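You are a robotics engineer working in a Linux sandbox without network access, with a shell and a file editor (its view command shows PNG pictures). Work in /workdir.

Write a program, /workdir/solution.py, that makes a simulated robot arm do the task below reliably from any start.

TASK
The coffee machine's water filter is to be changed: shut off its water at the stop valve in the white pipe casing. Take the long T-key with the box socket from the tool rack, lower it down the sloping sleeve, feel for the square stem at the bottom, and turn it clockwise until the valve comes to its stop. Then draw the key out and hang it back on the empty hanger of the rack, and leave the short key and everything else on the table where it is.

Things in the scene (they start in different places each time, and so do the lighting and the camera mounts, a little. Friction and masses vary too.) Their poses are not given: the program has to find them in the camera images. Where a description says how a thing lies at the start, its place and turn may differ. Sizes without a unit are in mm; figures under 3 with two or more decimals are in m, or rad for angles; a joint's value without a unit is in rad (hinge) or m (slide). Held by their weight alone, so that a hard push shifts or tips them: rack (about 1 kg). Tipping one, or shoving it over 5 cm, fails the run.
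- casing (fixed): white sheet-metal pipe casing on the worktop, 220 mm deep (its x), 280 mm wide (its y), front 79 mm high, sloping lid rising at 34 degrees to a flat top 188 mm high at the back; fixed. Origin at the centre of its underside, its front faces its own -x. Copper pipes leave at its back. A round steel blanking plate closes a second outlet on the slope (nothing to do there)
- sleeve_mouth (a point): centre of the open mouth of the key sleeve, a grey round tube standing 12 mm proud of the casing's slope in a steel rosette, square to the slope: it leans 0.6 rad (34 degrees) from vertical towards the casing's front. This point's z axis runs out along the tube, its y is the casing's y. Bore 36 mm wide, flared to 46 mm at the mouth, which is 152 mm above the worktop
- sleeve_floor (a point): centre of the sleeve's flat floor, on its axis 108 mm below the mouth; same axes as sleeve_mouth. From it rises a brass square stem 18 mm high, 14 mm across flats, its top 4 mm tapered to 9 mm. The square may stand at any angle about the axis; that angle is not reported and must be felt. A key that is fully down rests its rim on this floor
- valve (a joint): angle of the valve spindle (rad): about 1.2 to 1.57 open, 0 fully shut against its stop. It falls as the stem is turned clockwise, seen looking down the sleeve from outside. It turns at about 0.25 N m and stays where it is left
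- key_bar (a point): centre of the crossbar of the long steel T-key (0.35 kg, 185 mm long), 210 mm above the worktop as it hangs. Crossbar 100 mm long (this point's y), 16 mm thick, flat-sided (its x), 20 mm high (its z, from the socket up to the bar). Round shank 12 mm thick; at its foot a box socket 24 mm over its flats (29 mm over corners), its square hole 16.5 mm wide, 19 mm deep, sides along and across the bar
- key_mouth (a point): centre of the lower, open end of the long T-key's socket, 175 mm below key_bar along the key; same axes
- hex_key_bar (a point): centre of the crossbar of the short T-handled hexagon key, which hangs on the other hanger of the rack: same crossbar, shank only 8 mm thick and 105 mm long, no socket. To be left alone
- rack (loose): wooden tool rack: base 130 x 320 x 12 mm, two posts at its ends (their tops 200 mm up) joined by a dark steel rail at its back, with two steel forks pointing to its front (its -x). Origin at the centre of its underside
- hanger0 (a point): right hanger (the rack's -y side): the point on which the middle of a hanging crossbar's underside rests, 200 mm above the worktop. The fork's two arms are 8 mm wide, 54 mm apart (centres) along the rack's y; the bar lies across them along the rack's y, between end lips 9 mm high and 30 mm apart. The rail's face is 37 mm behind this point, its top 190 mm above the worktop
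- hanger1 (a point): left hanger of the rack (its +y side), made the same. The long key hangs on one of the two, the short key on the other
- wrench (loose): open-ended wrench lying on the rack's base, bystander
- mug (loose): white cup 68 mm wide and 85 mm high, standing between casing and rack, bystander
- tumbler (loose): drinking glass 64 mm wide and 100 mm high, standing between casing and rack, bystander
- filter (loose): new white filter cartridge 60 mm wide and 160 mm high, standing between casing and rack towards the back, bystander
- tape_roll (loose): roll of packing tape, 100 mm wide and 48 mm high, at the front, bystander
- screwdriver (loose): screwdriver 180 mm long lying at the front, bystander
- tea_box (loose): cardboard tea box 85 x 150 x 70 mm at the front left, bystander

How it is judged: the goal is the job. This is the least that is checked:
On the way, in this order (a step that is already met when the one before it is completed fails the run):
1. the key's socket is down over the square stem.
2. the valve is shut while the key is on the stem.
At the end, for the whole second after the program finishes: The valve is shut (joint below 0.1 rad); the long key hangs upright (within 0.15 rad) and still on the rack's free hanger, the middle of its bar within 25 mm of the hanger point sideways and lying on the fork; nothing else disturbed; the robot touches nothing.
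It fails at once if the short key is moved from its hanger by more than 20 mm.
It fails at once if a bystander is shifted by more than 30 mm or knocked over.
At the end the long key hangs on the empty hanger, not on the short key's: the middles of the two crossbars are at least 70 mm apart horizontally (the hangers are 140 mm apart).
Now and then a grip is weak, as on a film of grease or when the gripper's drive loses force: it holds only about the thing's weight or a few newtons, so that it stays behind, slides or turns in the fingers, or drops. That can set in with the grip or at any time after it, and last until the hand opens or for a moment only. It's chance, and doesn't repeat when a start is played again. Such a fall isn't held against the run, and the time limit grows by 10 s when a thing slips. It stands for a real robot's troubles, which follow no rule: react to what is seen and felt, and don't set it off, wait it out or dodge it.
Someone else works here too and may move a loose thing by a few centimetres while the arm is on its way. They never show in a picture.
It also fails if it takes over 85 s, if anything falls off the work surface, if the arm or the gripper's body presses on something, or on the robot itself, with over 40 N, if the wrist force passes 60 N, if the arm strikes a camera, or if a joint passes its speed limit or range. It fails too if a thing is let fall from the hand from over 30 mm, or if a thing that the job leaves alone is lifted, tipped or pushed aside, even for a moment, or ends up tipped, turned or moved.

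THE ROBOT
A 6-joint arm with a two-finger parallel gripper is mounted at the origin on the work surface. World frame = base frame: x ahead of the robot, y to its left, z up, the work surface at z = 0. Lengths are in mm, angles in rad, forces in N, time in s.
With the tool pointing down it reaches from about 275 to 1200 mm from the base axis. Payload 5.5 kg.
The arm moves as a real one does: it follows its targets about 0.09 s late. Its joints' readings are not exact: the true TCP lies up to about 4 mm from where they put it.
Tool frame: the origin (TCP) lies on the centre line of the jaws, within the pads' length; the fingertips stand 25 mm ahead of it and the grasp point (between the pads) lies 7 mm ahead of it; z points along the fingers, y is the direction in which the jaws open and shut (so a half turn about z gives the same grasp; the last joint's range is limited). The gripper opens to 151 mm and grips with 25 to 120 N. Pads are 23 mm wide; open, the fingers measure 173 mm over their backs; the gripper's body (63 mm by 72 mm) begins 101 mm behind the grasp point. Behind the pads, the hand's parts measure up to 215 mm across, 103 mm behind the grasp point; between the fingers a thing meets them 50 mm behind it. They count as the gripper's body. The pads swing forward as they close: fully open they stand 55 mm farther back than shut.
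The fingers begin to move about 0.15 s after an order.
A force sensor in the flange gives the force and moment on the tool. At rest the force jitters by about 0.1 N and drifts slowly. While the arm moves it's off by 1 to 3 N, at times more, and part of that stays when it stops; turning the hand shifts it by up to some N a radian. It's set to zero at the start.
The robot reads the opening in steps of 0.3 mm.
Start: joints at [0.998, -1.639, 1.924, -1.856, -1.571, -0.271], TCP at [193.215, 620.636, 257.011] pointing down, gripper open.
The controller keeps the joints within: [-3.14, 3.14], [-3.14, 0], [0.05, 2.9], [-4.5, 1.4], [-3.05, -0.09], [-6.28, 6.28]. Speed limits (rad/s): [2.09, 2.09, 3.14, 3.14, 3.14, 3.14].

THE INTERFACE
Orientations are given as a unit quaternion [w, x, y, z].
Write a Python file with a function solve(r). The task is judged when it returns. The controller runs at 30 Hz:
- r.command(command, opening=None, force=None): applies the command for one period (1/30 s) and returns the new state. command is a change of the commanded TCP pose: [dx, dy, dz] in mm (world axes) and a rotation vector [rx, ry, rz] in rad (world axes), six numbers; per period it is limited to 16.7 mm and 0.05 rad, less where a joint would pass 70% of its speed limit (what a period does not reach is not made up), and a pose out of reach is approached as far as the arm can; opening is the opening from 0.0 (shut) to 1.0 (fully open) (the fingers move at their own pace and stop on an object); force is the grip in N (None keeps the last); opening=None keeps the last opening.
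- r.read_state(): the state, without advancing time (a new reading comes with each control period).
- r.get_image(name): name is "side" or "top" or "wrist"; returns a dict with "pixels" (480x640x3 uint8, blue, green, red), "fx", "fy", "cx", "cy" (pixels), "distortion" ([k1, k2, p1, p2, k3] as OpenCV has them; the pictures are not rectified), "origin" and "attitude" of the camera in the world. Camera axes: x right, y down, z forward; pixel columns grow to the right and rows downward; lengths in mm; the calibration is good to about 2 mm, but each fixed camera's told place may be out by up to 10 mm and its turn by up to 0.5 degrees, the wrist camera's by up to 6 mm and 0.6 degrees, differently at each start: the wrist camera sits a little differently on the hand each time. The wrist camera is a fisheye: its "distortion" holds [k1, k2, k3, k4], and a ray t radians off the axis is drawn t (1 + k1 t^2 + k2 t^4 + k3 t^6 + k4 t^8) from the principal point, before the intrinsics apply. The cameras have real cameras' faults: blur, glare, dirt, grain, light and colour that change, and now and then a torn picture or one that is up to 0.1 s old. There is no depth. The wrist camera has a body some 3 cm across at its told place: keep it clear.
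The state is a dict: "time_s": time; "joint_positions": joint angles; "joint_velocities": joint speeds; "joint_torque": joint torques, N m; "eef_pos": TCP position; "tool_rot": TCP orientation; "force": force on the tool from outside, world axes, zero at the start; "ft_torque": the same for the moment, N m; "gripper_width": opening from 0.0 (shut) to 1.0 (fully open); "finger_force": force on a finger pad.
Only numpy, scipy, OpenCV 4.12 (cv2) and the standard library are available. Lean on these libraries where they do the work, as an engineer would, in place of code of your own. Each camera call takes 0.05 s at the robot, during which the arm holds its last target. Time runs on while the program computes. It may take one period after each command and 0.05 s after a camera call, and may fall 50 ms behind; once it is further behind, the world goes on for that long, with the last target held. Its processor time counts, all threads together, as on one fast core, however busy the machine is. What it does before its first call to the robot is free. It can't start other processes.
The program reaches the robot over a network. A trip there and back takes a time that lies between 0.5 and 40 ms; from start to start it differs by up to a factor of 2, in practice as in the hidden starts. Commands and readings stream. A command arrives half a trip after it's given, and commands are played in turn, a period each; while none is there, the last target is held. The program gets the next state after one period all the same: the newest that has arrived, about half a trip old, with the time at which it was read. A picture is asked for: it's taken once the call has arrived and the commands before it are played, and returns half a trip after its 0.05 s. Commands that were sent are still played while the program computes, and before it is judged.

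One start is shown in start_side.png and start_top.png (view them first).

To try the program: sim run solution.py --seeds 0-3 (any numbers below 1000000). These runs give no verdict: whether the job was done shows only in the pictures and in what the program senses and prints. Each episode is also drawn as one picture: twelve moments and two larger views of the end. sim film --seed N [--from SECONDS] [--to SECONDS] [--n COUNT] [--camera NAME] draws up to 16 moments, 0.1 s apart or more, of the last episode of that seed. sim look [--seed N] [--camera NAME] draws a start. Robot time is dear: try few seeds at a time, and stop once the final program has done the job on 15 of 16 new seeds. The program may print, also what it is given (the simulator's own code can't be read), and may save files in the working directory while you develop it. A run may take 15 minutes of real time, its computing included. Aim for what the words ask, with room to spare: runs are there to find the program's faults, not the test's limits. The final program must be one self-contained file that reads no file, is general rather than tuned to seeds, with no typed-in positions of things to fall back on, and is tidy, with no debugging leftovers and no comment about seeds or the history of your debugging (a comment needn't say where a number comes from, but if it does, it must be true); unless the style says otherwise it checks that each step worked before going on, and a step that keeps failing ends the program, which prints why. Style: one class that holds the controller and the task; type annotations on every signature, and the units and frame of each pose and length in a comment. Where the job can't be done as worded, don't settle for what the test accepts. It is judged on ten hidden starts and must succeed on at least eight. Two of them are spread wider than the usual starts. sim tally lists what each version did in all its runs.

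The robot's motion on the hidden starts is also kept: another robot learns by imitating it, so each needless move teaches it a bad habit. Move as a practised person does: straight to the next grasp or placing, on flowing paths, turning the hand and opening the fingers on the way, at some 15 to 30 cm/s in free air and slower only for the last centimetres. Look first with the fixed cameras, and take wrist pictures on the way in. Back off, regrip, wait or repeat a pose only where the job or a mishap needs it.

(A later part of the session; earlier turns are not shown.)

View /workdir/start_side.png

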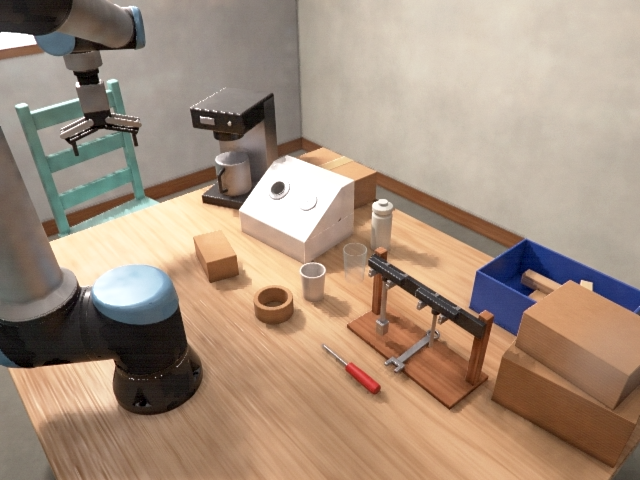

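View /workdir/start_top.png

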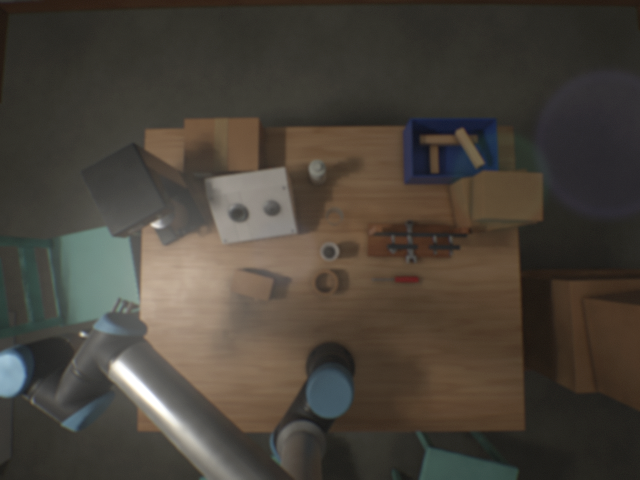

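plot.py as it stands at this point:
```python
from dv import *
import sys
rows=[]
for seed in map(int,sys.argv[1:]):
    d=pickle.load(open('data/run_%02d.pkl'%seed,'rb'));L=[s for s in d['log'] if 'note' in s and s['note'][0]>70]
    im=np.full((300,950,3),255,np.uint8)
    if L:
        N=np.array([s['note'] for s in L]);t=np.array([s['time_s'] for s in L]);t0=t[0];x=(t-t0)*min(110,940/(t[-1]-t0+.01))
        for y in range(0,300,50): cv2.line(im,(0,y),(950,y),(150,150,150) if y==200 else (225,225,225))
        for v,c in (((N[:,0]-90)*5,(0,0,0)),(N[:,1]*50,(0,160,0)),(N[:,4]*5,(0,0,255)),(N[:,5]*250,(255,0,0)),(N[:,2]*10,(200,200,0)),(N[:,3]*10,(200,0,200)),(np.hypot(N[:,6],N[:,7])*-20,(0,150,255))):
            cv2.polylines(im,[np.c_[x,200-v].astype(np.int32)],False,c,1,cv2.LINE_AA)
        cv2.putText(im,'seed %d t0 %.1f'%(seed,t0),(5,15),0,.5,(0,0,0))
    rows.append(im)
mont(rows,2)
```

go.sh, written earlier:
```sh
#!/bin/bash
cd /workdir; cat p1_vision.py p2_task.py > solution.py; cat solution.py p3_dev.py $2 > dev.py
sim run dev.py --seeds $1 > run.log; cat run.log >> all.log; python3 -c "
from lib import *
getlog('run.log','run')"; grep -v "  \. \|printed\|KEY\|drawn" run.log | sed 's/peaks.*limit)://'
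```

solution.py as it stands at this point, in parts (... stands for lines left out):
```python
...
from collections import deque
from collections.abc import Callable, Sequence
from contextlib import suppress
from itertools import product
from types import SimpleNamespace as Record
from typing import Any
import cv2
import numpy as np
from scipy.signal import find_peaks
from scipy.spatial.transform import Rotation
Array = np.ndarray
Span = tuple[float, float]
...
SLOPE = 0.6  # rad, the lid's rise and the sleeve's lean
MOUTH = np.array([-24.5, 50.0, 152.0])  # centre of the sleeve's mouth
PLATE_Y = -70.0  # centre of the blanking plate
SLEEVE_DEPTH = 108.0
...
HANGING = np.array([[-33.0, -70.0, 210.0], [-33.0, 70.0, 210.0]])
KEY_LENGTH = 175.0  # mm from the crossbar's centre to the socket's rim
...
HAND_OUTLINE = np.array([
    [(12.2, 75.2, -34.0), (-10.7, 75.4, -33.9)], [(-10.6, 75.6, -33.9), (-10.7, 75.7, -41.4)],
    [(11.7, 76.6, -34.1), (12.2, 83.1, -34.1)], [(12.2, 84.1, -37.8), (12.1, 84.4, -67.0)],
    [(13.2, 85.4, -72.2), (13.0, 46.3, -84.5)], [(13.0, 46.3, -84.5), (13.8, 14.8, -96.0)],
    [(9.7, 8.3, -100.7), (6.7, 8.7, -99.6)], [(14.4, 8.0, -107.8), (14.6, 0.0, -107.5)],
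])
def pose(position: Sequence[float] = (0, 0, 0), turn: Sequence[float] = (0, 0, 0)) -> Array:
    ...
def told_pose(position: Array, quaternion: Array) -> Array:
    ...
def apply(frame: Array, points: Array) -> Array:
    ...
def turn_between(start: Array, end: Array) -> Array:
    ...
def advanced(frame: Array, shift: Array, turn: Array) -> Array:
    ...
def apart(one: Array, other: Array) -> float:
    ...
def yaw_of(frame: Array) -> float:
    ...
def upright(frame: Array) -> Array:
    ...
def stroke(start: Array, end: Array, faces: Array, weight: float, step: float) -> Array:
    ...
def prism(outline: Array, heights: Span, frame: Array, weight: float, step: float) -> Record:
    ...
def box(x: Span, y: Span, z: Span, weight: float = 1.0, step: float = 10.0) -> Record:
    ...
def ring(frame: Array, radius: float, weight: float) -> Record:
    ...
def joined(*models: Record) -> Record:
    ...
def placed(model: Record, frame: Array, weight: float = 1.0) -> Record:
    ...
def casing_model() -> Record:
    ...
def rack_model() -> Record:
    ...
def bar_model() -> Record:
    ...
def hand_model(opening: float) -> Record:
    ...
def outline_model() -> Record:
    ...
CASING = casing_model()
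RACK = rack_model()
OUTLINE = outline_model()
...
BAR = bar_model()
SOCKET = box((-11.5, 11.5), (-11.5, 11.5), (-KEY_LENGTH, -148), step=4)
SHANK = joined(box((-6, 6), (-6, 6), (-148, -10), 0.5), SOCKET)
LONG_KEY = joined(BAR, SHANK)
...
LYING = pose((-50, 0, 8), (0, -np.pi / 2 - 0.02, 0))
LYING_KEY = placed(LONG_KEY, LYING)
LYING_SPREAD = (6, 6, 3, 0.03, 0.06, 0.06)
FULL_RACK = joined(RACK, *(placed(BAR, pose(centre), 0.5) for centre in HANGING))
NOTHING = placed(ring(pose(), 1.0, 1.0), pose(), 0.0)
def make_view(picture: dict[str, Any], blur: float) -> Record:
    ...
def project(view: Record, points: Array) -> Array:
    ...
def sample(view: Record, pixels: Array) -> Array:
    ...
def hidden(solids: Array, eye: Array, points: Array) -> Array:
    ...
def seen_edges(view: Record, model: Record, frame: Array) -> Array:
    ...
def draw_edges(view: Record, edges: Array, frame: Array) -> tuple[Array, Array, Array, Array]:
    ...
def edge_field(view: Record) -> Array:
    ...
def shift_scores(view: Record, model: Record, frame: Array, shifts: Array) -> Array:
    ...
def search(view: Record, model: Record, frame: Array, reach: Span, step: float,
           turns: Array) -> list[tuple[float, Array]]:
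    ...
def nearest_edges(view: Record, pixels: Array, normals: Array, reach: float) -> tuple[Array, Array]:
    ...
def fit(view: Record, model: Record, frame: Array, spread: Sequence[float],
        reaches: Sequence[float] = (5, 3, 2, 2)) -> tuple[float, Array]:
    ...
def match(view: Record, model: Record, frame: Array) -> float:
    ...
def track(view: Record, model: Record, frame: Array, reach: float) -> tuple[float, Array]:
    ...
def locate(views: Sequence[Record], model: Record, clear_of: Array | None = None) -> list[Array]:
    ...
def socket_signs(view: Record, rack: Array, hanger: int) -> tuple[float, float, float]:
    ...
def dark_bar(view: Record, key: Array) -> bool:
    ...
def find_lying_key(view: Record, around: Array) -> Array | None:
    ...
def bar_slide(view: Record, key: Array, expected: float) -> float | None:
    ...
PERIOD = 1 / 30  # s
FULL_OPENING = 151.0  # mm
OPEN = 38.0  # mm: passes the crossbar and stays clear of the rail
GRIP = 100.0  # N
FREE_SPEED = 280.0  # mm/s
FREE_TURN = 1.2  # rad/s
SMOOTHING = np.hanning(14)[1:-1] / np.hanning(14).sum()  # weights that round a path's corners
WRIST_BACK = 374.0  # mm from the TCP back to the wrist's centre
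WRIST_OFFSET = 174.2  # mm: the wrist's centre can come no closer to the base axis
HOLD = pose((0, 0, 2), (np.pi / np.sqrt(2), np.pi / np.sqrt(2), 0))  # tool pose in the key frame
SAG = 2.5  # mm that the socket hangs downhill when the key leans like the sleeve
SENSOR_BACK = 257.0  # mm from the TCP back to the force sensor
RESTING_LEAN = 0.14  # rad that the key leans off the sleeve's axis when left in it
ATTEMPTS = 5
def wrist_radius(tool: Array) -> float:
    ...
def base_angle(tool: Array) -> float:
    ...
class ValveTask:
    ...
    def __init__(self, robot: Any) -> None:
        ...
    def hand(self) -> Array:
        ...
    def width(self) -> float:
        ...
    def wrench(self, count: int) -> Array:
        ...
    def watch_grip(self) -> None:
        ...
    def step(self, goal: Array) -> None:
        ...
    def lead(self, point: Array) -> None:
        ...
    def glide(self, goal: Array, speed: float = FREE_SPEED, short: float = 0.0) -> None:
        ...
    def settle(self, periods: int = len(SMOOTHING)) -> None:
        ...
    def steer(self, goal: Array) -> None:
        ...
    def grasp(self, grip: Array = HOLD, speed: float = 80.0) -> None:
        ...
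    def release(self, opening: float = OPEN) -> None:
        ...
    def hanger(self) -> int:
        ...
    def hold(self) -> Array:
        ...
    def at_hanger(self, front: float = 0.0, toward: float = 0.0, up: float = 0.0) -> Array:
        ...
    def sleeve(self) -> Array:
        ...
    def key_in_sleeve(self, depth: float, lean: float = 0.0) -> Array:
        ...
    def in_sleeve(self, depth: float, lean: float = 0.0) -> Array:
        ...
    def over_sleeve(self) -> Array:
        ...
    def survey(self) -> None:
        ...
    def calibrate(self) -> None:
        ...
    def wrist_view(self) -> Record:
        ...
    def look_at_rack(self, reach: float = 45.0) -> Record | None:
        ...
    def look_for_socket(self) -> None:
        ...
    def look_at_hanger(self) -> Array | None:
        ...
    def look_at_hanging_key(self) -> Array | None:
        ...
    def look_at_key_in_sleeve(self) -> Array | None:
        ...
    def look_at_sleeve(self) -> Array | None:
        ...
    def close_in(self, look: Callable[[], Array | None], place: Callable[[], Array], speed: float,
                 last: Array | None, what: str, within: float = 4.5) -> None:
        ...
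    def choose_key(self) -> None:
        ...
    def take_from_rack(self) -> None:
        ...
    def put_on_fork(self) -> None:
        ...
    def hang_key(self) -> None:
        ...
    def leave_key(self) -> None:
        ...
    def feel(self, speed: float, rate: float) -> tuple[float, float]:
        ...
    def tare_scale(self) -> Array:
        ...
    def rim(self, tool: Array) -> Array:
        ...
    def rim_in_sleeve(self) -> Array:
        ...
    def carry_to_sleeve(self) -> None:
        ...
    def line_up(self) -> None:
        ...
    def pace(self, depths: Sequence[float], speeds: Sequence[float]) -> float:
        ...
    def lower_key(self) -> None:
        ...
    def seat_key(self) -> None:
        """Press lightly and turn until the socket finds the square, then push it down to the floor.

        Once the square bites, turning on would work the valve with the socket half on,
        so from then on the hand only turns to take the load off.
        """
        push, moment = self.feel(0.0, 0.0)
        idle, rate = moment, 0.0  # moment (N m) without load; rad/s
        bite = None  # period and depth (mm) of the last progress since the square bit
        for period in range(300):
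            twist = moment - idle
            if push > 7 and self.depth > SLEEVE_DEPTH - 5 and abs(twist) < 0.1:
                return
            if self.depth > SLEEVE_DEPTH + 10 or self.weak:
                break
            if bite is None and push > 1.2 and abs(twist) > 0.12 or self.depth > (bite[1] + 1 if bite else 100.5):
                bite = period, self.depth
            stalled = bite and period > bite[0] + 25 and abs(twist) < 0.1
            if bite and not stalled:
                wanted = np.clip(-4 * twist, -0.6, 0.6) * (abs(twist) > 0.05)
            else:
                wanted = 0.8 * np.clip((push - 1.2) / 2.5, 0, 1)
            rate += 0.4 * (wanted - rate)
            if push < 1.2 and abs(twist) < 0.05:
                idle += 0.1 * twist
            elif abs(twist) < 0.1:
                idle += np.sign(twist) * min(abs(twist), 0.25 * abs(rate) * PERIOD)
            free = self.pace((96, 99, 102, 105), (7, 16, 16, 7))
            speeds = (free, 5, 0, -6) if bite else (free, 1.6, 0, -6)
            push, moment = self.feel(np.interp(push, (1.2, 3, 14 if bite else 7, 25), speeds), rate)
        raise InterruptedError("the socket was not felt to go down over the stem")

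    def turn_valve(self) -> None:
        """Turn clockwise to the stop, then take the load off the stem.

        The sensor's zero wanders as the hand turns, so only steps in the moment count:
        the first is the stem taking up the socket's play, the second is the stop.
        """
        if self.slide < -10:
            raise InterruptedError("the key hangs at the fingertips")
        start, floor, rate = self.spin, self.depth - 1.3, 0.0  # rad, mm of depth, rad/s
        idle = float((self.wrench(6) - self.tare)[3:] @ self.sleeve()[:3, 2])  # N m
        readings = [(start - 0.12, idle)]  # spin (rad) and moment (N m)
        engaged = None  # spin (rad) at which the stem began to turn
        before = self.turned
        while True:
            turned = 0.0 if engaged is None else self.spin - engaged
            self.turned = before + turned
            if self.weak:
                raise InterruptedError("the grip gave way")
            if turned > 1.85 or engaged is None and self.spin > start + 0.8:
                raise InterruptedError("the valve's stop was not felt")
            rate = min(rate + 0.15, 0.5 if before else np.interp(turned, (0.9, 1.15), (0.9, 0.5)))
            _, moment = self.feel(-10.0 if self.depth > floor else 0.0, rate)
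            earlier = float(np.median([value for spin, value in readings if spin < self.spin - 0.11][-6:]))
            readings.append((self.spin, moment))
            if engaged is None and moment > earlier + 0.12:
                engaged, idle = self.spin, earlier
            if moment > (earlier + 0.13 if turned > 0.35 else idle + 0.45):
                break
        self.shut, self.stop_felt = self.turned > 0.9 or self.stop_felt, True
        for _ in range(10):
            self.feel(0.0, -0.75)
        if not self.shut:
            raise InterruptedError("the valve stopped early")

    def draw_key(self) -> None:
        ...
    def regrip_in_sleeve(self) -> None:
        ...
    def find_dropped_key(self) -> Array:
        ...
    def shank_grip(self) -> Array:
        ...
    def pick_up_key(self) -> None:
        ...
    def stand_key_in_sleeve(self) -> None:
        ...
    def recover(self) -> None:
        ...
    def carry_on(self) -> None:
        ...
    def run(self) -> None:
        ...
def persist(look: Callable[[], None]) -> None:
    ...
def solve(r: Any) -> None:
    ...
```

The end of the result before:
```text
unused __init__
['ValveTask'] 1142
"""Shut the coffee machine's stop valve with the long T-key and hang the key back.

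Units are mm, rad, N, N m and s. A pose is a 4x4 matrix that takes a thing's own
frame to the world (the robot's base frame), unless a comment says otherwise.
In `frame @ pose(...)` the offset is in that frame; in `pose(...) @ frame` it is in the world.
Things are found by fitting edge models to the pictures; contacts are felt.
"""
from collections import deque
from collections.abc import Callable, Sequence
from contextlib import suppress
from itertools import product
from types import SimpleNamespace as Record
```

```bash
cd /workdir && sim run solution.py --seeds 100-103 | tee -a final.log; sim run solution.py --seeds 104-107 | tee -a final.log; sim tally | tail -2
```

```text
seed 100: ran (25.15 s, 0.54 s of it while the program computed)
  peaks (forces smoothed over 0.04 s; joint_speed as a share of its limit): {'wrist_N': 23.83, 'joint_speed': 0.38}
  printed:
    Done: the valve turned 1.32 rad to its stop; the key is back on its hanger.
seed 101: ran (26.7 s, 0.51 s of it while the program computed)
  peaks (forces smoothed over 0.04 s; joint_speed as a share of its limit): {'wrist_N': 18.83, 'joint_speed': 0.44}
  printed:
    Done: the valve turned 1.24 rad to its stop; the key is back on its hanger.
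seed 102: ran (24.44 s, 0.48 s of it while the program computed)
  peaks (forces smoothed over 0.04 s; joint_speed as a share of its limit): {'wrist_N': 20.14, 'joint_speed': 0.47}
  printed:
    Done: the valve turned 1.32 rad to its stop; the key is back on its hanger.
seed 103: ran (28.27 s, 0.53 s of it while the program computed)
  peaks (forces smoothed over 0.04 s; joint_speed as a share of its limit): {'wrist_N': 23.69, 'joint_speed': 0.41}
  printed:
    Done: the valve turned 1.57 rad to its stop; the key is back on its hanger.
seed 100 drawn, picture: /workdir/pics/film_90_100.png
seed 101 drawn, picture: /workdir/pics/film_90_101.png
seed 102 drawn, picture: /workdir/pics/film_90_102.png
seed 103 drawn, picture: /workdir/pics/film_90_103.png
4 run
seed 104: ran (24.74 s, 0.68 s of it while the program computed)
  peaks (forces smoothed over 0.04 s; joint_speed as a share of its limit): {'wrist_N': 25.34, 'joint_speed': 0.41}
  printed:
    Done: the valve turned 1.32 rad to its stop; the key is back on its hanger.
seed 105: ran (42.73 s, 0.48 s of it while the program computed)
  peaks (forces smoothed over 0.04 s; joint_speed as a share of its limit): {'wrist_N': 17.31, 'joint_speed': 0.43}
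  printed:
    Mishap at 14.9 s: the valve's stop was not felt.
    Mishap at 25.3 s: the valve stopped early.
    Done: the valve turned 0.50 rad to its stop; the key is back on its hanger.
seed 106: ran (27.28 s, 0.53 s of it while the program computed)
  peaks (forces smoothed over 0.04 s; joint_speed as a share of its limit): {'wrist_N': 24.0, 'joint_speed': 0.39}
  printed:
    Done: the valve turned 1.24 rad to its stop; the key is back on its hanger.
seed 107: ran (33.67 s, 0.47 s of it while the program computed)
  peaks (forces smoothed over 0.04 s; joint_speed as a share of its limit): {'wrist_N': 19.47, 'joint_speed': 0.42}
  printed:
    Mishap at 15.0 s: the valve's stop was not felt.
    Done: the valve turned 1.32 rad to its stop; the key is back on its hanger.
seed 104 drawn, picture: /workdir/pics/film_94_104.png
seed 105 drawn, picture: /workdir/pics/film_94_105.png
seed 106 drawn, picture: /workdir/pics/film_94_106.png
seed 107 drawn, picture: /workdir/pics/film_94_107.png
4 run
version 19, dev.py: 1 runs, on seeds 23; peak wrist force 16 N, highest fall 0 mm, largest shift of a thing to be left alone 0 mm
version 20, solution.py as it stands: 8 runs, on seeds 100-107; peak wrist force 25 N, highest fall 1 mm, largest shift of a thing to be left alone 0 mm
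```

```bash
cd /workdir && ./go.sh 105,107; python3 plot.py 105 107
```

View /workdir/pics/a.png

```text
seed 105: ran (41.73 s, 0.42 s of it while the program computed)
   {'wrist_N': 17.72, 'joint_speed': 0.43}
    2.75 chosen 1.25
    4.88 grasp 11.5 102.89
    8.98 lined up -9.93 [0. 0. 2.]
    8.98 mouth slide 0.0 relief 0.0
    13.82 seated 107.35 1.16 [-1.85 -0.78] 
    Mishap at 14.8 s: the valve's stop was not felt.
    18.55 grasp 11.78 101.37
    22.85 seated 109.55 1.72 [0. 0.] 
    Mishap at 24.2 s: the valve stopped early.
    27.96 grasp 11.78 101.34
    32.23 seated 109.55 2.09 [-0.11 -0.3 ] 
    33.42 shut 2.25 [-1.29 -1.7 ]
    39.50 put 2.17
    40.33 left [-0.02  0.64] drift [-0.27 -0.04  0.43]
    Done: the valve turned 0.52 rad to its stop; the key is back on its hanger.
seed 107: ran (25.59 s, 0.6 s of it while the program computed)
   {'wrist_N': 14.76, 'joint_speed': 0.41}
    2.94 chosen -1.7
    5.48 grasp 12.06 101.76
    9.40 lined up -9.74 [0. 0. 2.]
    9.40 mouth slide 0.0 relief 0.0
    14.67 seated 110.67 0.51 [ 0.34 -1.73] 
    17.37 shut 2.1 [ 0.06 -2.66]
    23.38 put 1.16
    24.21 left [0.12 0.08] drift [-0.23  0.01  0.22]
    Done: the valve turned 1.32 rad to its stop; the key is back on its hanger.
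2 run
```

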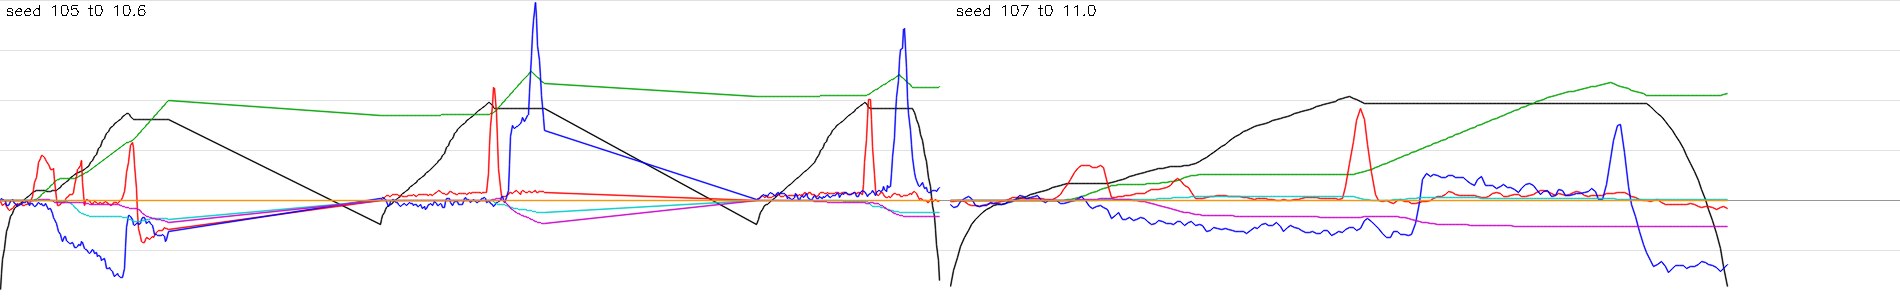

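```bash
cd /workdir && python3 - <<'E'
import pickle,numpy as np
np.set_printoptions(suppress=True,precision=2,linewidth=200)
d=pickle.load(open('data/run_105.pkl','rb'))
for l in d['log'][::2]:
    if 'note' in l and 11<l['time_s']<15: print(round(l['time_s'],2),np.array(l['note'][:6]))
E
```

```text
11.05 [89.08  0.    0.    0.   -0.8  -0.02]
11.12 [89.31  0.    0.    0.   -0.72 -0.02]
11.18 [89.78  0.    0.    0.   -1.09 -0.01]
11.25 [90.24  0.    0.    0.   -0.95 -0.01]
11.32 [90.71  0.    0.    0.   -0.76 -0.01]
11.38 [91.18  0.    0.    0.   -0.31 -0.01]
11.45 [91.64  0.    0.    0.    2.01 -0.02]
11.52 [91.84  0.01  0.    0.    4.58 -0.02]
11.58 [91.89  0.05 -0.01  0.01  7.42 -0.01]
11.65 [91.87  0.1  -0.03  0.04  8.95 -0.01]
11.72 [91.83  0.15 -0.04  0.05  8.46 -0.02]
11.78 [91.8   0.21 -0.04  0.05  7.63 -0.02]
11.85 [91.79  0.26 -0.04  0.04  6.62 -0.03]
11.92 [91.81  0.31 -0.06 -0.06  6.15 -0.05]
11.98 [91.83  0.37 -0.07 -0.24  3.82 -0.08]
12.05 [92.1   0.41 -0.1  -0.25 -1.03 -0.11]
12.12 [92.57  0.42 -0.12 -0.25 -0.82 -0.14]
12.18 [93.04  0.43 -0.12 -0.25 -0.48 -0.16]
12.25 [93.5   0.43 -0.14 -0.25  0.07 -0.15]
12.32 [93.97  0.43 -0.22 -0.25  0.75 -0.17]
12.38 [94.44  0.43 -0.37 -0.25  1.01 -0.17]
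12.45 [94.9   0.43 -0.59 -0.27  1.54 -0.18]
12.52 [95.28  0.44 -0.86 -0.29  4.78 -0.19]
12.58 [95.54  0.47 -1.12 -0.3   6.3  -0.18]
12.65 [95.76  0.5  -1.31 -0.29  7.94 -0.17]
12.72 [96.01  0.52 -1.44 -0.32 -1.01 -0.19]
12.78 [96.51  0.56 -1.54 -0.37  0.14 -0.2 ]
12.85 [97.1   0.59 -1.6  -0.42 -0.15 -0.21]
12.92 [97.82  0.63 -1.64 -0.46 -0.8  -0.2 ]
12.98 [98.7   0.67 -1.65 -0.47 -0.32 -0.21]
13.05 [99.73  0.71 -1.65 -0.47 -0.77 -0.22]
13.12 [100.8    0.75  -1.65  -0.47  -0.56  -0.23]
13.18 [101.87   0.79  -1.65  -0.47  -0.74  -0.24]
13.25 [102.89   0.83  -1.65  -0.47  -0.36  -0.25]
13.32 [103.74   0.87  -1.65  -0.47  -0.69  -0.27]
13.38 [104.42   0.91  -1.65  -0.47  -1.01  -0.28]
13.45 [104.97   0.95  -1.65  -0.47  -0.52  -0.3 ]
13.52 [105.44   0.99  -1.65  -0.47  -0.55  -0.3 ]
13.58 [105.91   1.03  -1.66  -0.49  -0.55  -0.3 ]
13.65 [106.38   1.07  -1.68  -0.58   0.14  -0.31]
13.72 [106.84   1.11  -1.73  -0.69   1.62  -0.27]
13.78 [107.22   1.14  -1.8   -0.76   5.42  -0.11]
13.85 [107.02   1.16  -1.91  -0.8    9.31  -0.06]
13.92 [106.35   1.19  -2.04  -0.81  11.58  -0.08]
13.98 [106.02   1.23  -2.15  -0.84   7.11  -0.1 ]
14.05 [106.02   1.29  -2.2   -0.92  -2.51  -0.09]
14.12 [106.02   1.35  -2.17  -1.1   -7.34  -0.09]
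14.18 [106.02   1.41  -2.09  -1.32  -8.55  -0.07]
14.25 [106.02   1.47  -2.    -1.53  -7.93  -0.08]
14.32 [106.02   1.53  -1.94  -1.68  -7.65  -0.09]
14.38 [106.02   1.59  -1.89  -1.79  -7.71  -0.09]
14.45 [106.02   1.65  -1.87  -1.86  -7.42  -0.12]
14.52 [106.02   1.71  -1.86  -1.92  -6.48  -0.14]
14.58 [106.02   1.77  -1.86  -1.96  -6.19  -0.14]
14.65 [106.02   1.83  -1.86  -2.01  -6.02  -0.14]
14.72 [106.02   1.89  -1.88  -2.09  -5.59  -0.15]
14.78 [106.02   1.95  -1.9   -2.17  -5.68  -0.16]
```

```bash
cd /workdir && python3 - <<'E'
s=open('p2_task.py').read()
def rep(a,b):
    global s
    assert s.count(a)==1,a
    s=s.replace(a,b)
rep('''        so from then on the hand only turns to take the load off.
''','''        so from then on the hand only turns to take the load off. A loaded square rubs,
        so whatever moment is read while the socket slides freely is the sensor's own.
''')
rep('''            if bite is None and push > 1.2 and abs(twist) > 0.12 or self.depth > (bite[1] + 1 if bite else 100.5):
''','''            rubbing = push > 1.2
            if bite is None and rubbing and twist > 0.12 or self.depth > (bite[1] + 1 if bite else 100.5):
''')
rep('''(abs(twist) > 0.05)
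''','''(rubbing and abs(twist) > 0.05)
''')
rep('''            if push < 1.2 and abs(twist) < 0.05:
                idle += 0.1 * twist
            elif abs(twist) < 0.1:
                idle += np.sign(twist) * min(abs(twist), 0.25 * abs(rate) * PERIOD)
''','''            if not rubbing:
                idle += 0.15 * twist
            elif twist < 0.1:
                idle += np.clip(twist, -0.5 * abs(rate) * PERIOD, 0.25 * abs(rate) * PERIOD)
''')
rep('''            if turned > 1.85 or engaged is None and self.spin > start + 0.8:
''','''            if turned > 1.85:
''')
rep('''                engaged, idle = self.spin, earlier
''','''                engaged, idle = self.spin, earlier
            elif engaged is None and self.spin > start + 0.7:  # beyond any play: loaded from the start
                engaged = start + 0.1
''')
open('p2_task.py','w').write(s)
E
./go.sh 105,107,13; python3 plot.py 105 107 13
```

View /workdir/pics/a.png

```text
seed 105: ran (25.41 s, 0.44 s of it while the program computed)
   {'wrist_N': 20.4, 'joint_speed': 0.43}
    2.77 chosen 1.25
    4.89 grasp 11.78 102.39
    9.07 lined up -9.14 [0. 0. 2.]
    9.07 mouth slide 0.0 relief 0.0
    14.40 seated 109.57 0.71 [-1.3  -0.73] 
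    17.03 shut 2.25 [-3.04 -2.31]
    23.18 put 1.5
    24.01 left [-0.11  0.31] drift [-0.26 -0.03  0.43]
    Done: the valve turned 1.30 rad to its stop; the key is back on its hanger.
seed 107: ran (25.76 s, 0.47 s of it while the program computed)
   {'wrist_N': 15.71, 'joint_speed': 0.41}
    2.81 chosen -1.7
    5.79 grasp 12.06 101.78
    9.77 lined up -9.95 [0. 0. 2.]
    9.77 mouth slide 0.0 relief 0.0
    14.90 seated 110.08 0.49 [ 0.43 -1.56] 
    17.63 shut 2.1 [ 0.15 -2.07]
    23.55 put 1.51
    24.38 left [ 0.06 -0.39] drift [-0.24  0.01  0.22]
    Done: the valve turned 1.32 rad to its stop; the key is back on its hanger.
seed 13: ran (27.45 s, 0.42 s of it while the program computed)
   {'wrist_N': 24.6, 'joint_speed': 0.42}
    4.05 chosen -1.63
    6.17 grasp 11.78 102.64
    10.78 lined up -9.89 [0. 0. 2.]
    10.78 mouth slide 0.0 relief 0.0
    15.97 seated 110.09 -0.01 [ 0.47 -0.75] 
    18.51 shut 1.36 [ 1.4  -2.72]
    25.22 put 0.5
    26.05 left [-0.12 -0.12] drift [-0.21  0.16  0.43]
    Done: the valve turned 1.40 rad to its stop; the key is back on its hanger.
3 run
```

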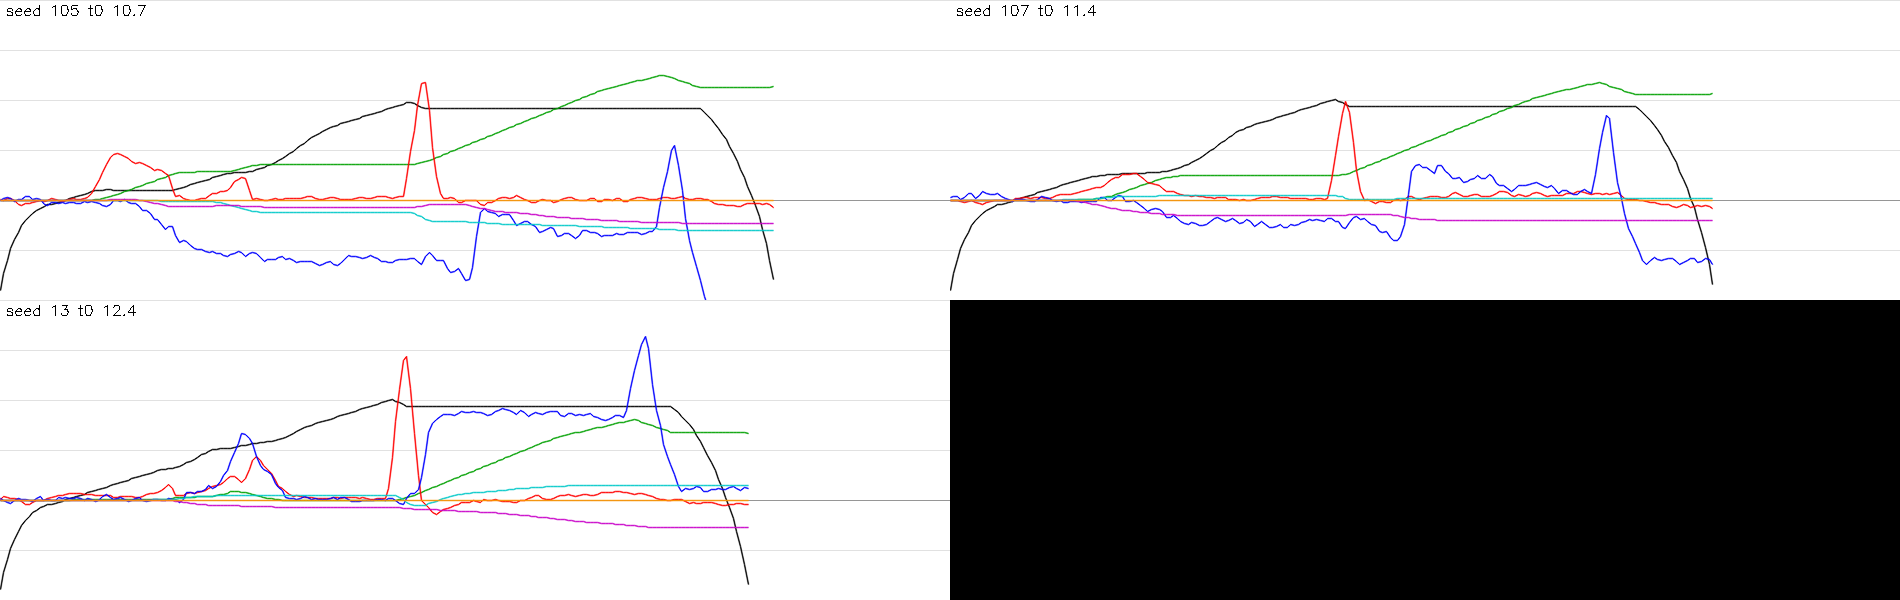

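```bash
cd /workdir && cat p1_vision.py p2_task.py > solution.py; rm final.log; for s in 200-203 204-207; do sim run solution.py --seeds $s | tee -a final.log | grep -v "printed\|drawn" | sed 's/peaks.*limit)://'; done; sim tally | tail -1
```

```text
seed 200: ran (26.2 s, 0.47 s of it while the program computed)
   {'wrist_N': 22.02, 'joint_speed': 0.48}
    Done: the valve turned 1.22 rad to its stop; the key is back on its hanger.
seed 201: ran (26.08 s, 0.51 s of it while the program computed)
   {'wrist_N': 18.72, 'joint_speed': 0.38}
    Done: the valve turned 1.37 rad to its stop; the key is back on its hanger.
seed 202: ran (25.91 s, 0.53 s of it while the program computed)
   {'wrist_N': 23.84, 'joint_speed': 0.43}
    Done: the valve turned 1.22 rad to its stop; the key is back on its hanger.
seed 203: ran (26.81 s, 0.52 s of it while the program computed)
   {'wrist_N': 24.58, 'joint_speed': 0.35}
    Done: the valve turned 1.52 rad to its stop; the key is back on its hanger.
4 run
seed 204: ran (26.42 s, 0.72 s of it while the program computed)
   {'wrist_N': 13.95, 'joint_speed': 0.5}
    Done: the valve turned 1.54 rad to its stop; the key is back on its hanger.
seed 205: ran (26.52 s, 0.67 s of it while the program computed)
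   {'wrist_N': 22.02, 'joint_speed': 0.48}
    Done: the valve turned 1.20 rad to its stop; the key is back on its hanger.
seed 206: ran (24.74 s, 0.44 s of it while the program computed)
   {'wrist_N': 18.23, 'joint_speed': 0.49}
    Done: the valve turned 1.40 rad to its stop; the key is back on its hanger.
seed 207: ran (35.57 s, 0.47 s of it while the program computed)
   {'wrist_N': 16.18, 'joint_speed': 0.46}
    Mishap at 16.7 s: the valve's stop was not felt.
    Done: the valve turned 1.90 rad to its stop; the key is back on its hanger.
4 run
version 23, solution.py as it stands: 8 runs, on seeds 200-207; peak wrist force 25 N, highest fall 0 mm, largest shift of a thing to be left alone 0 mm
```

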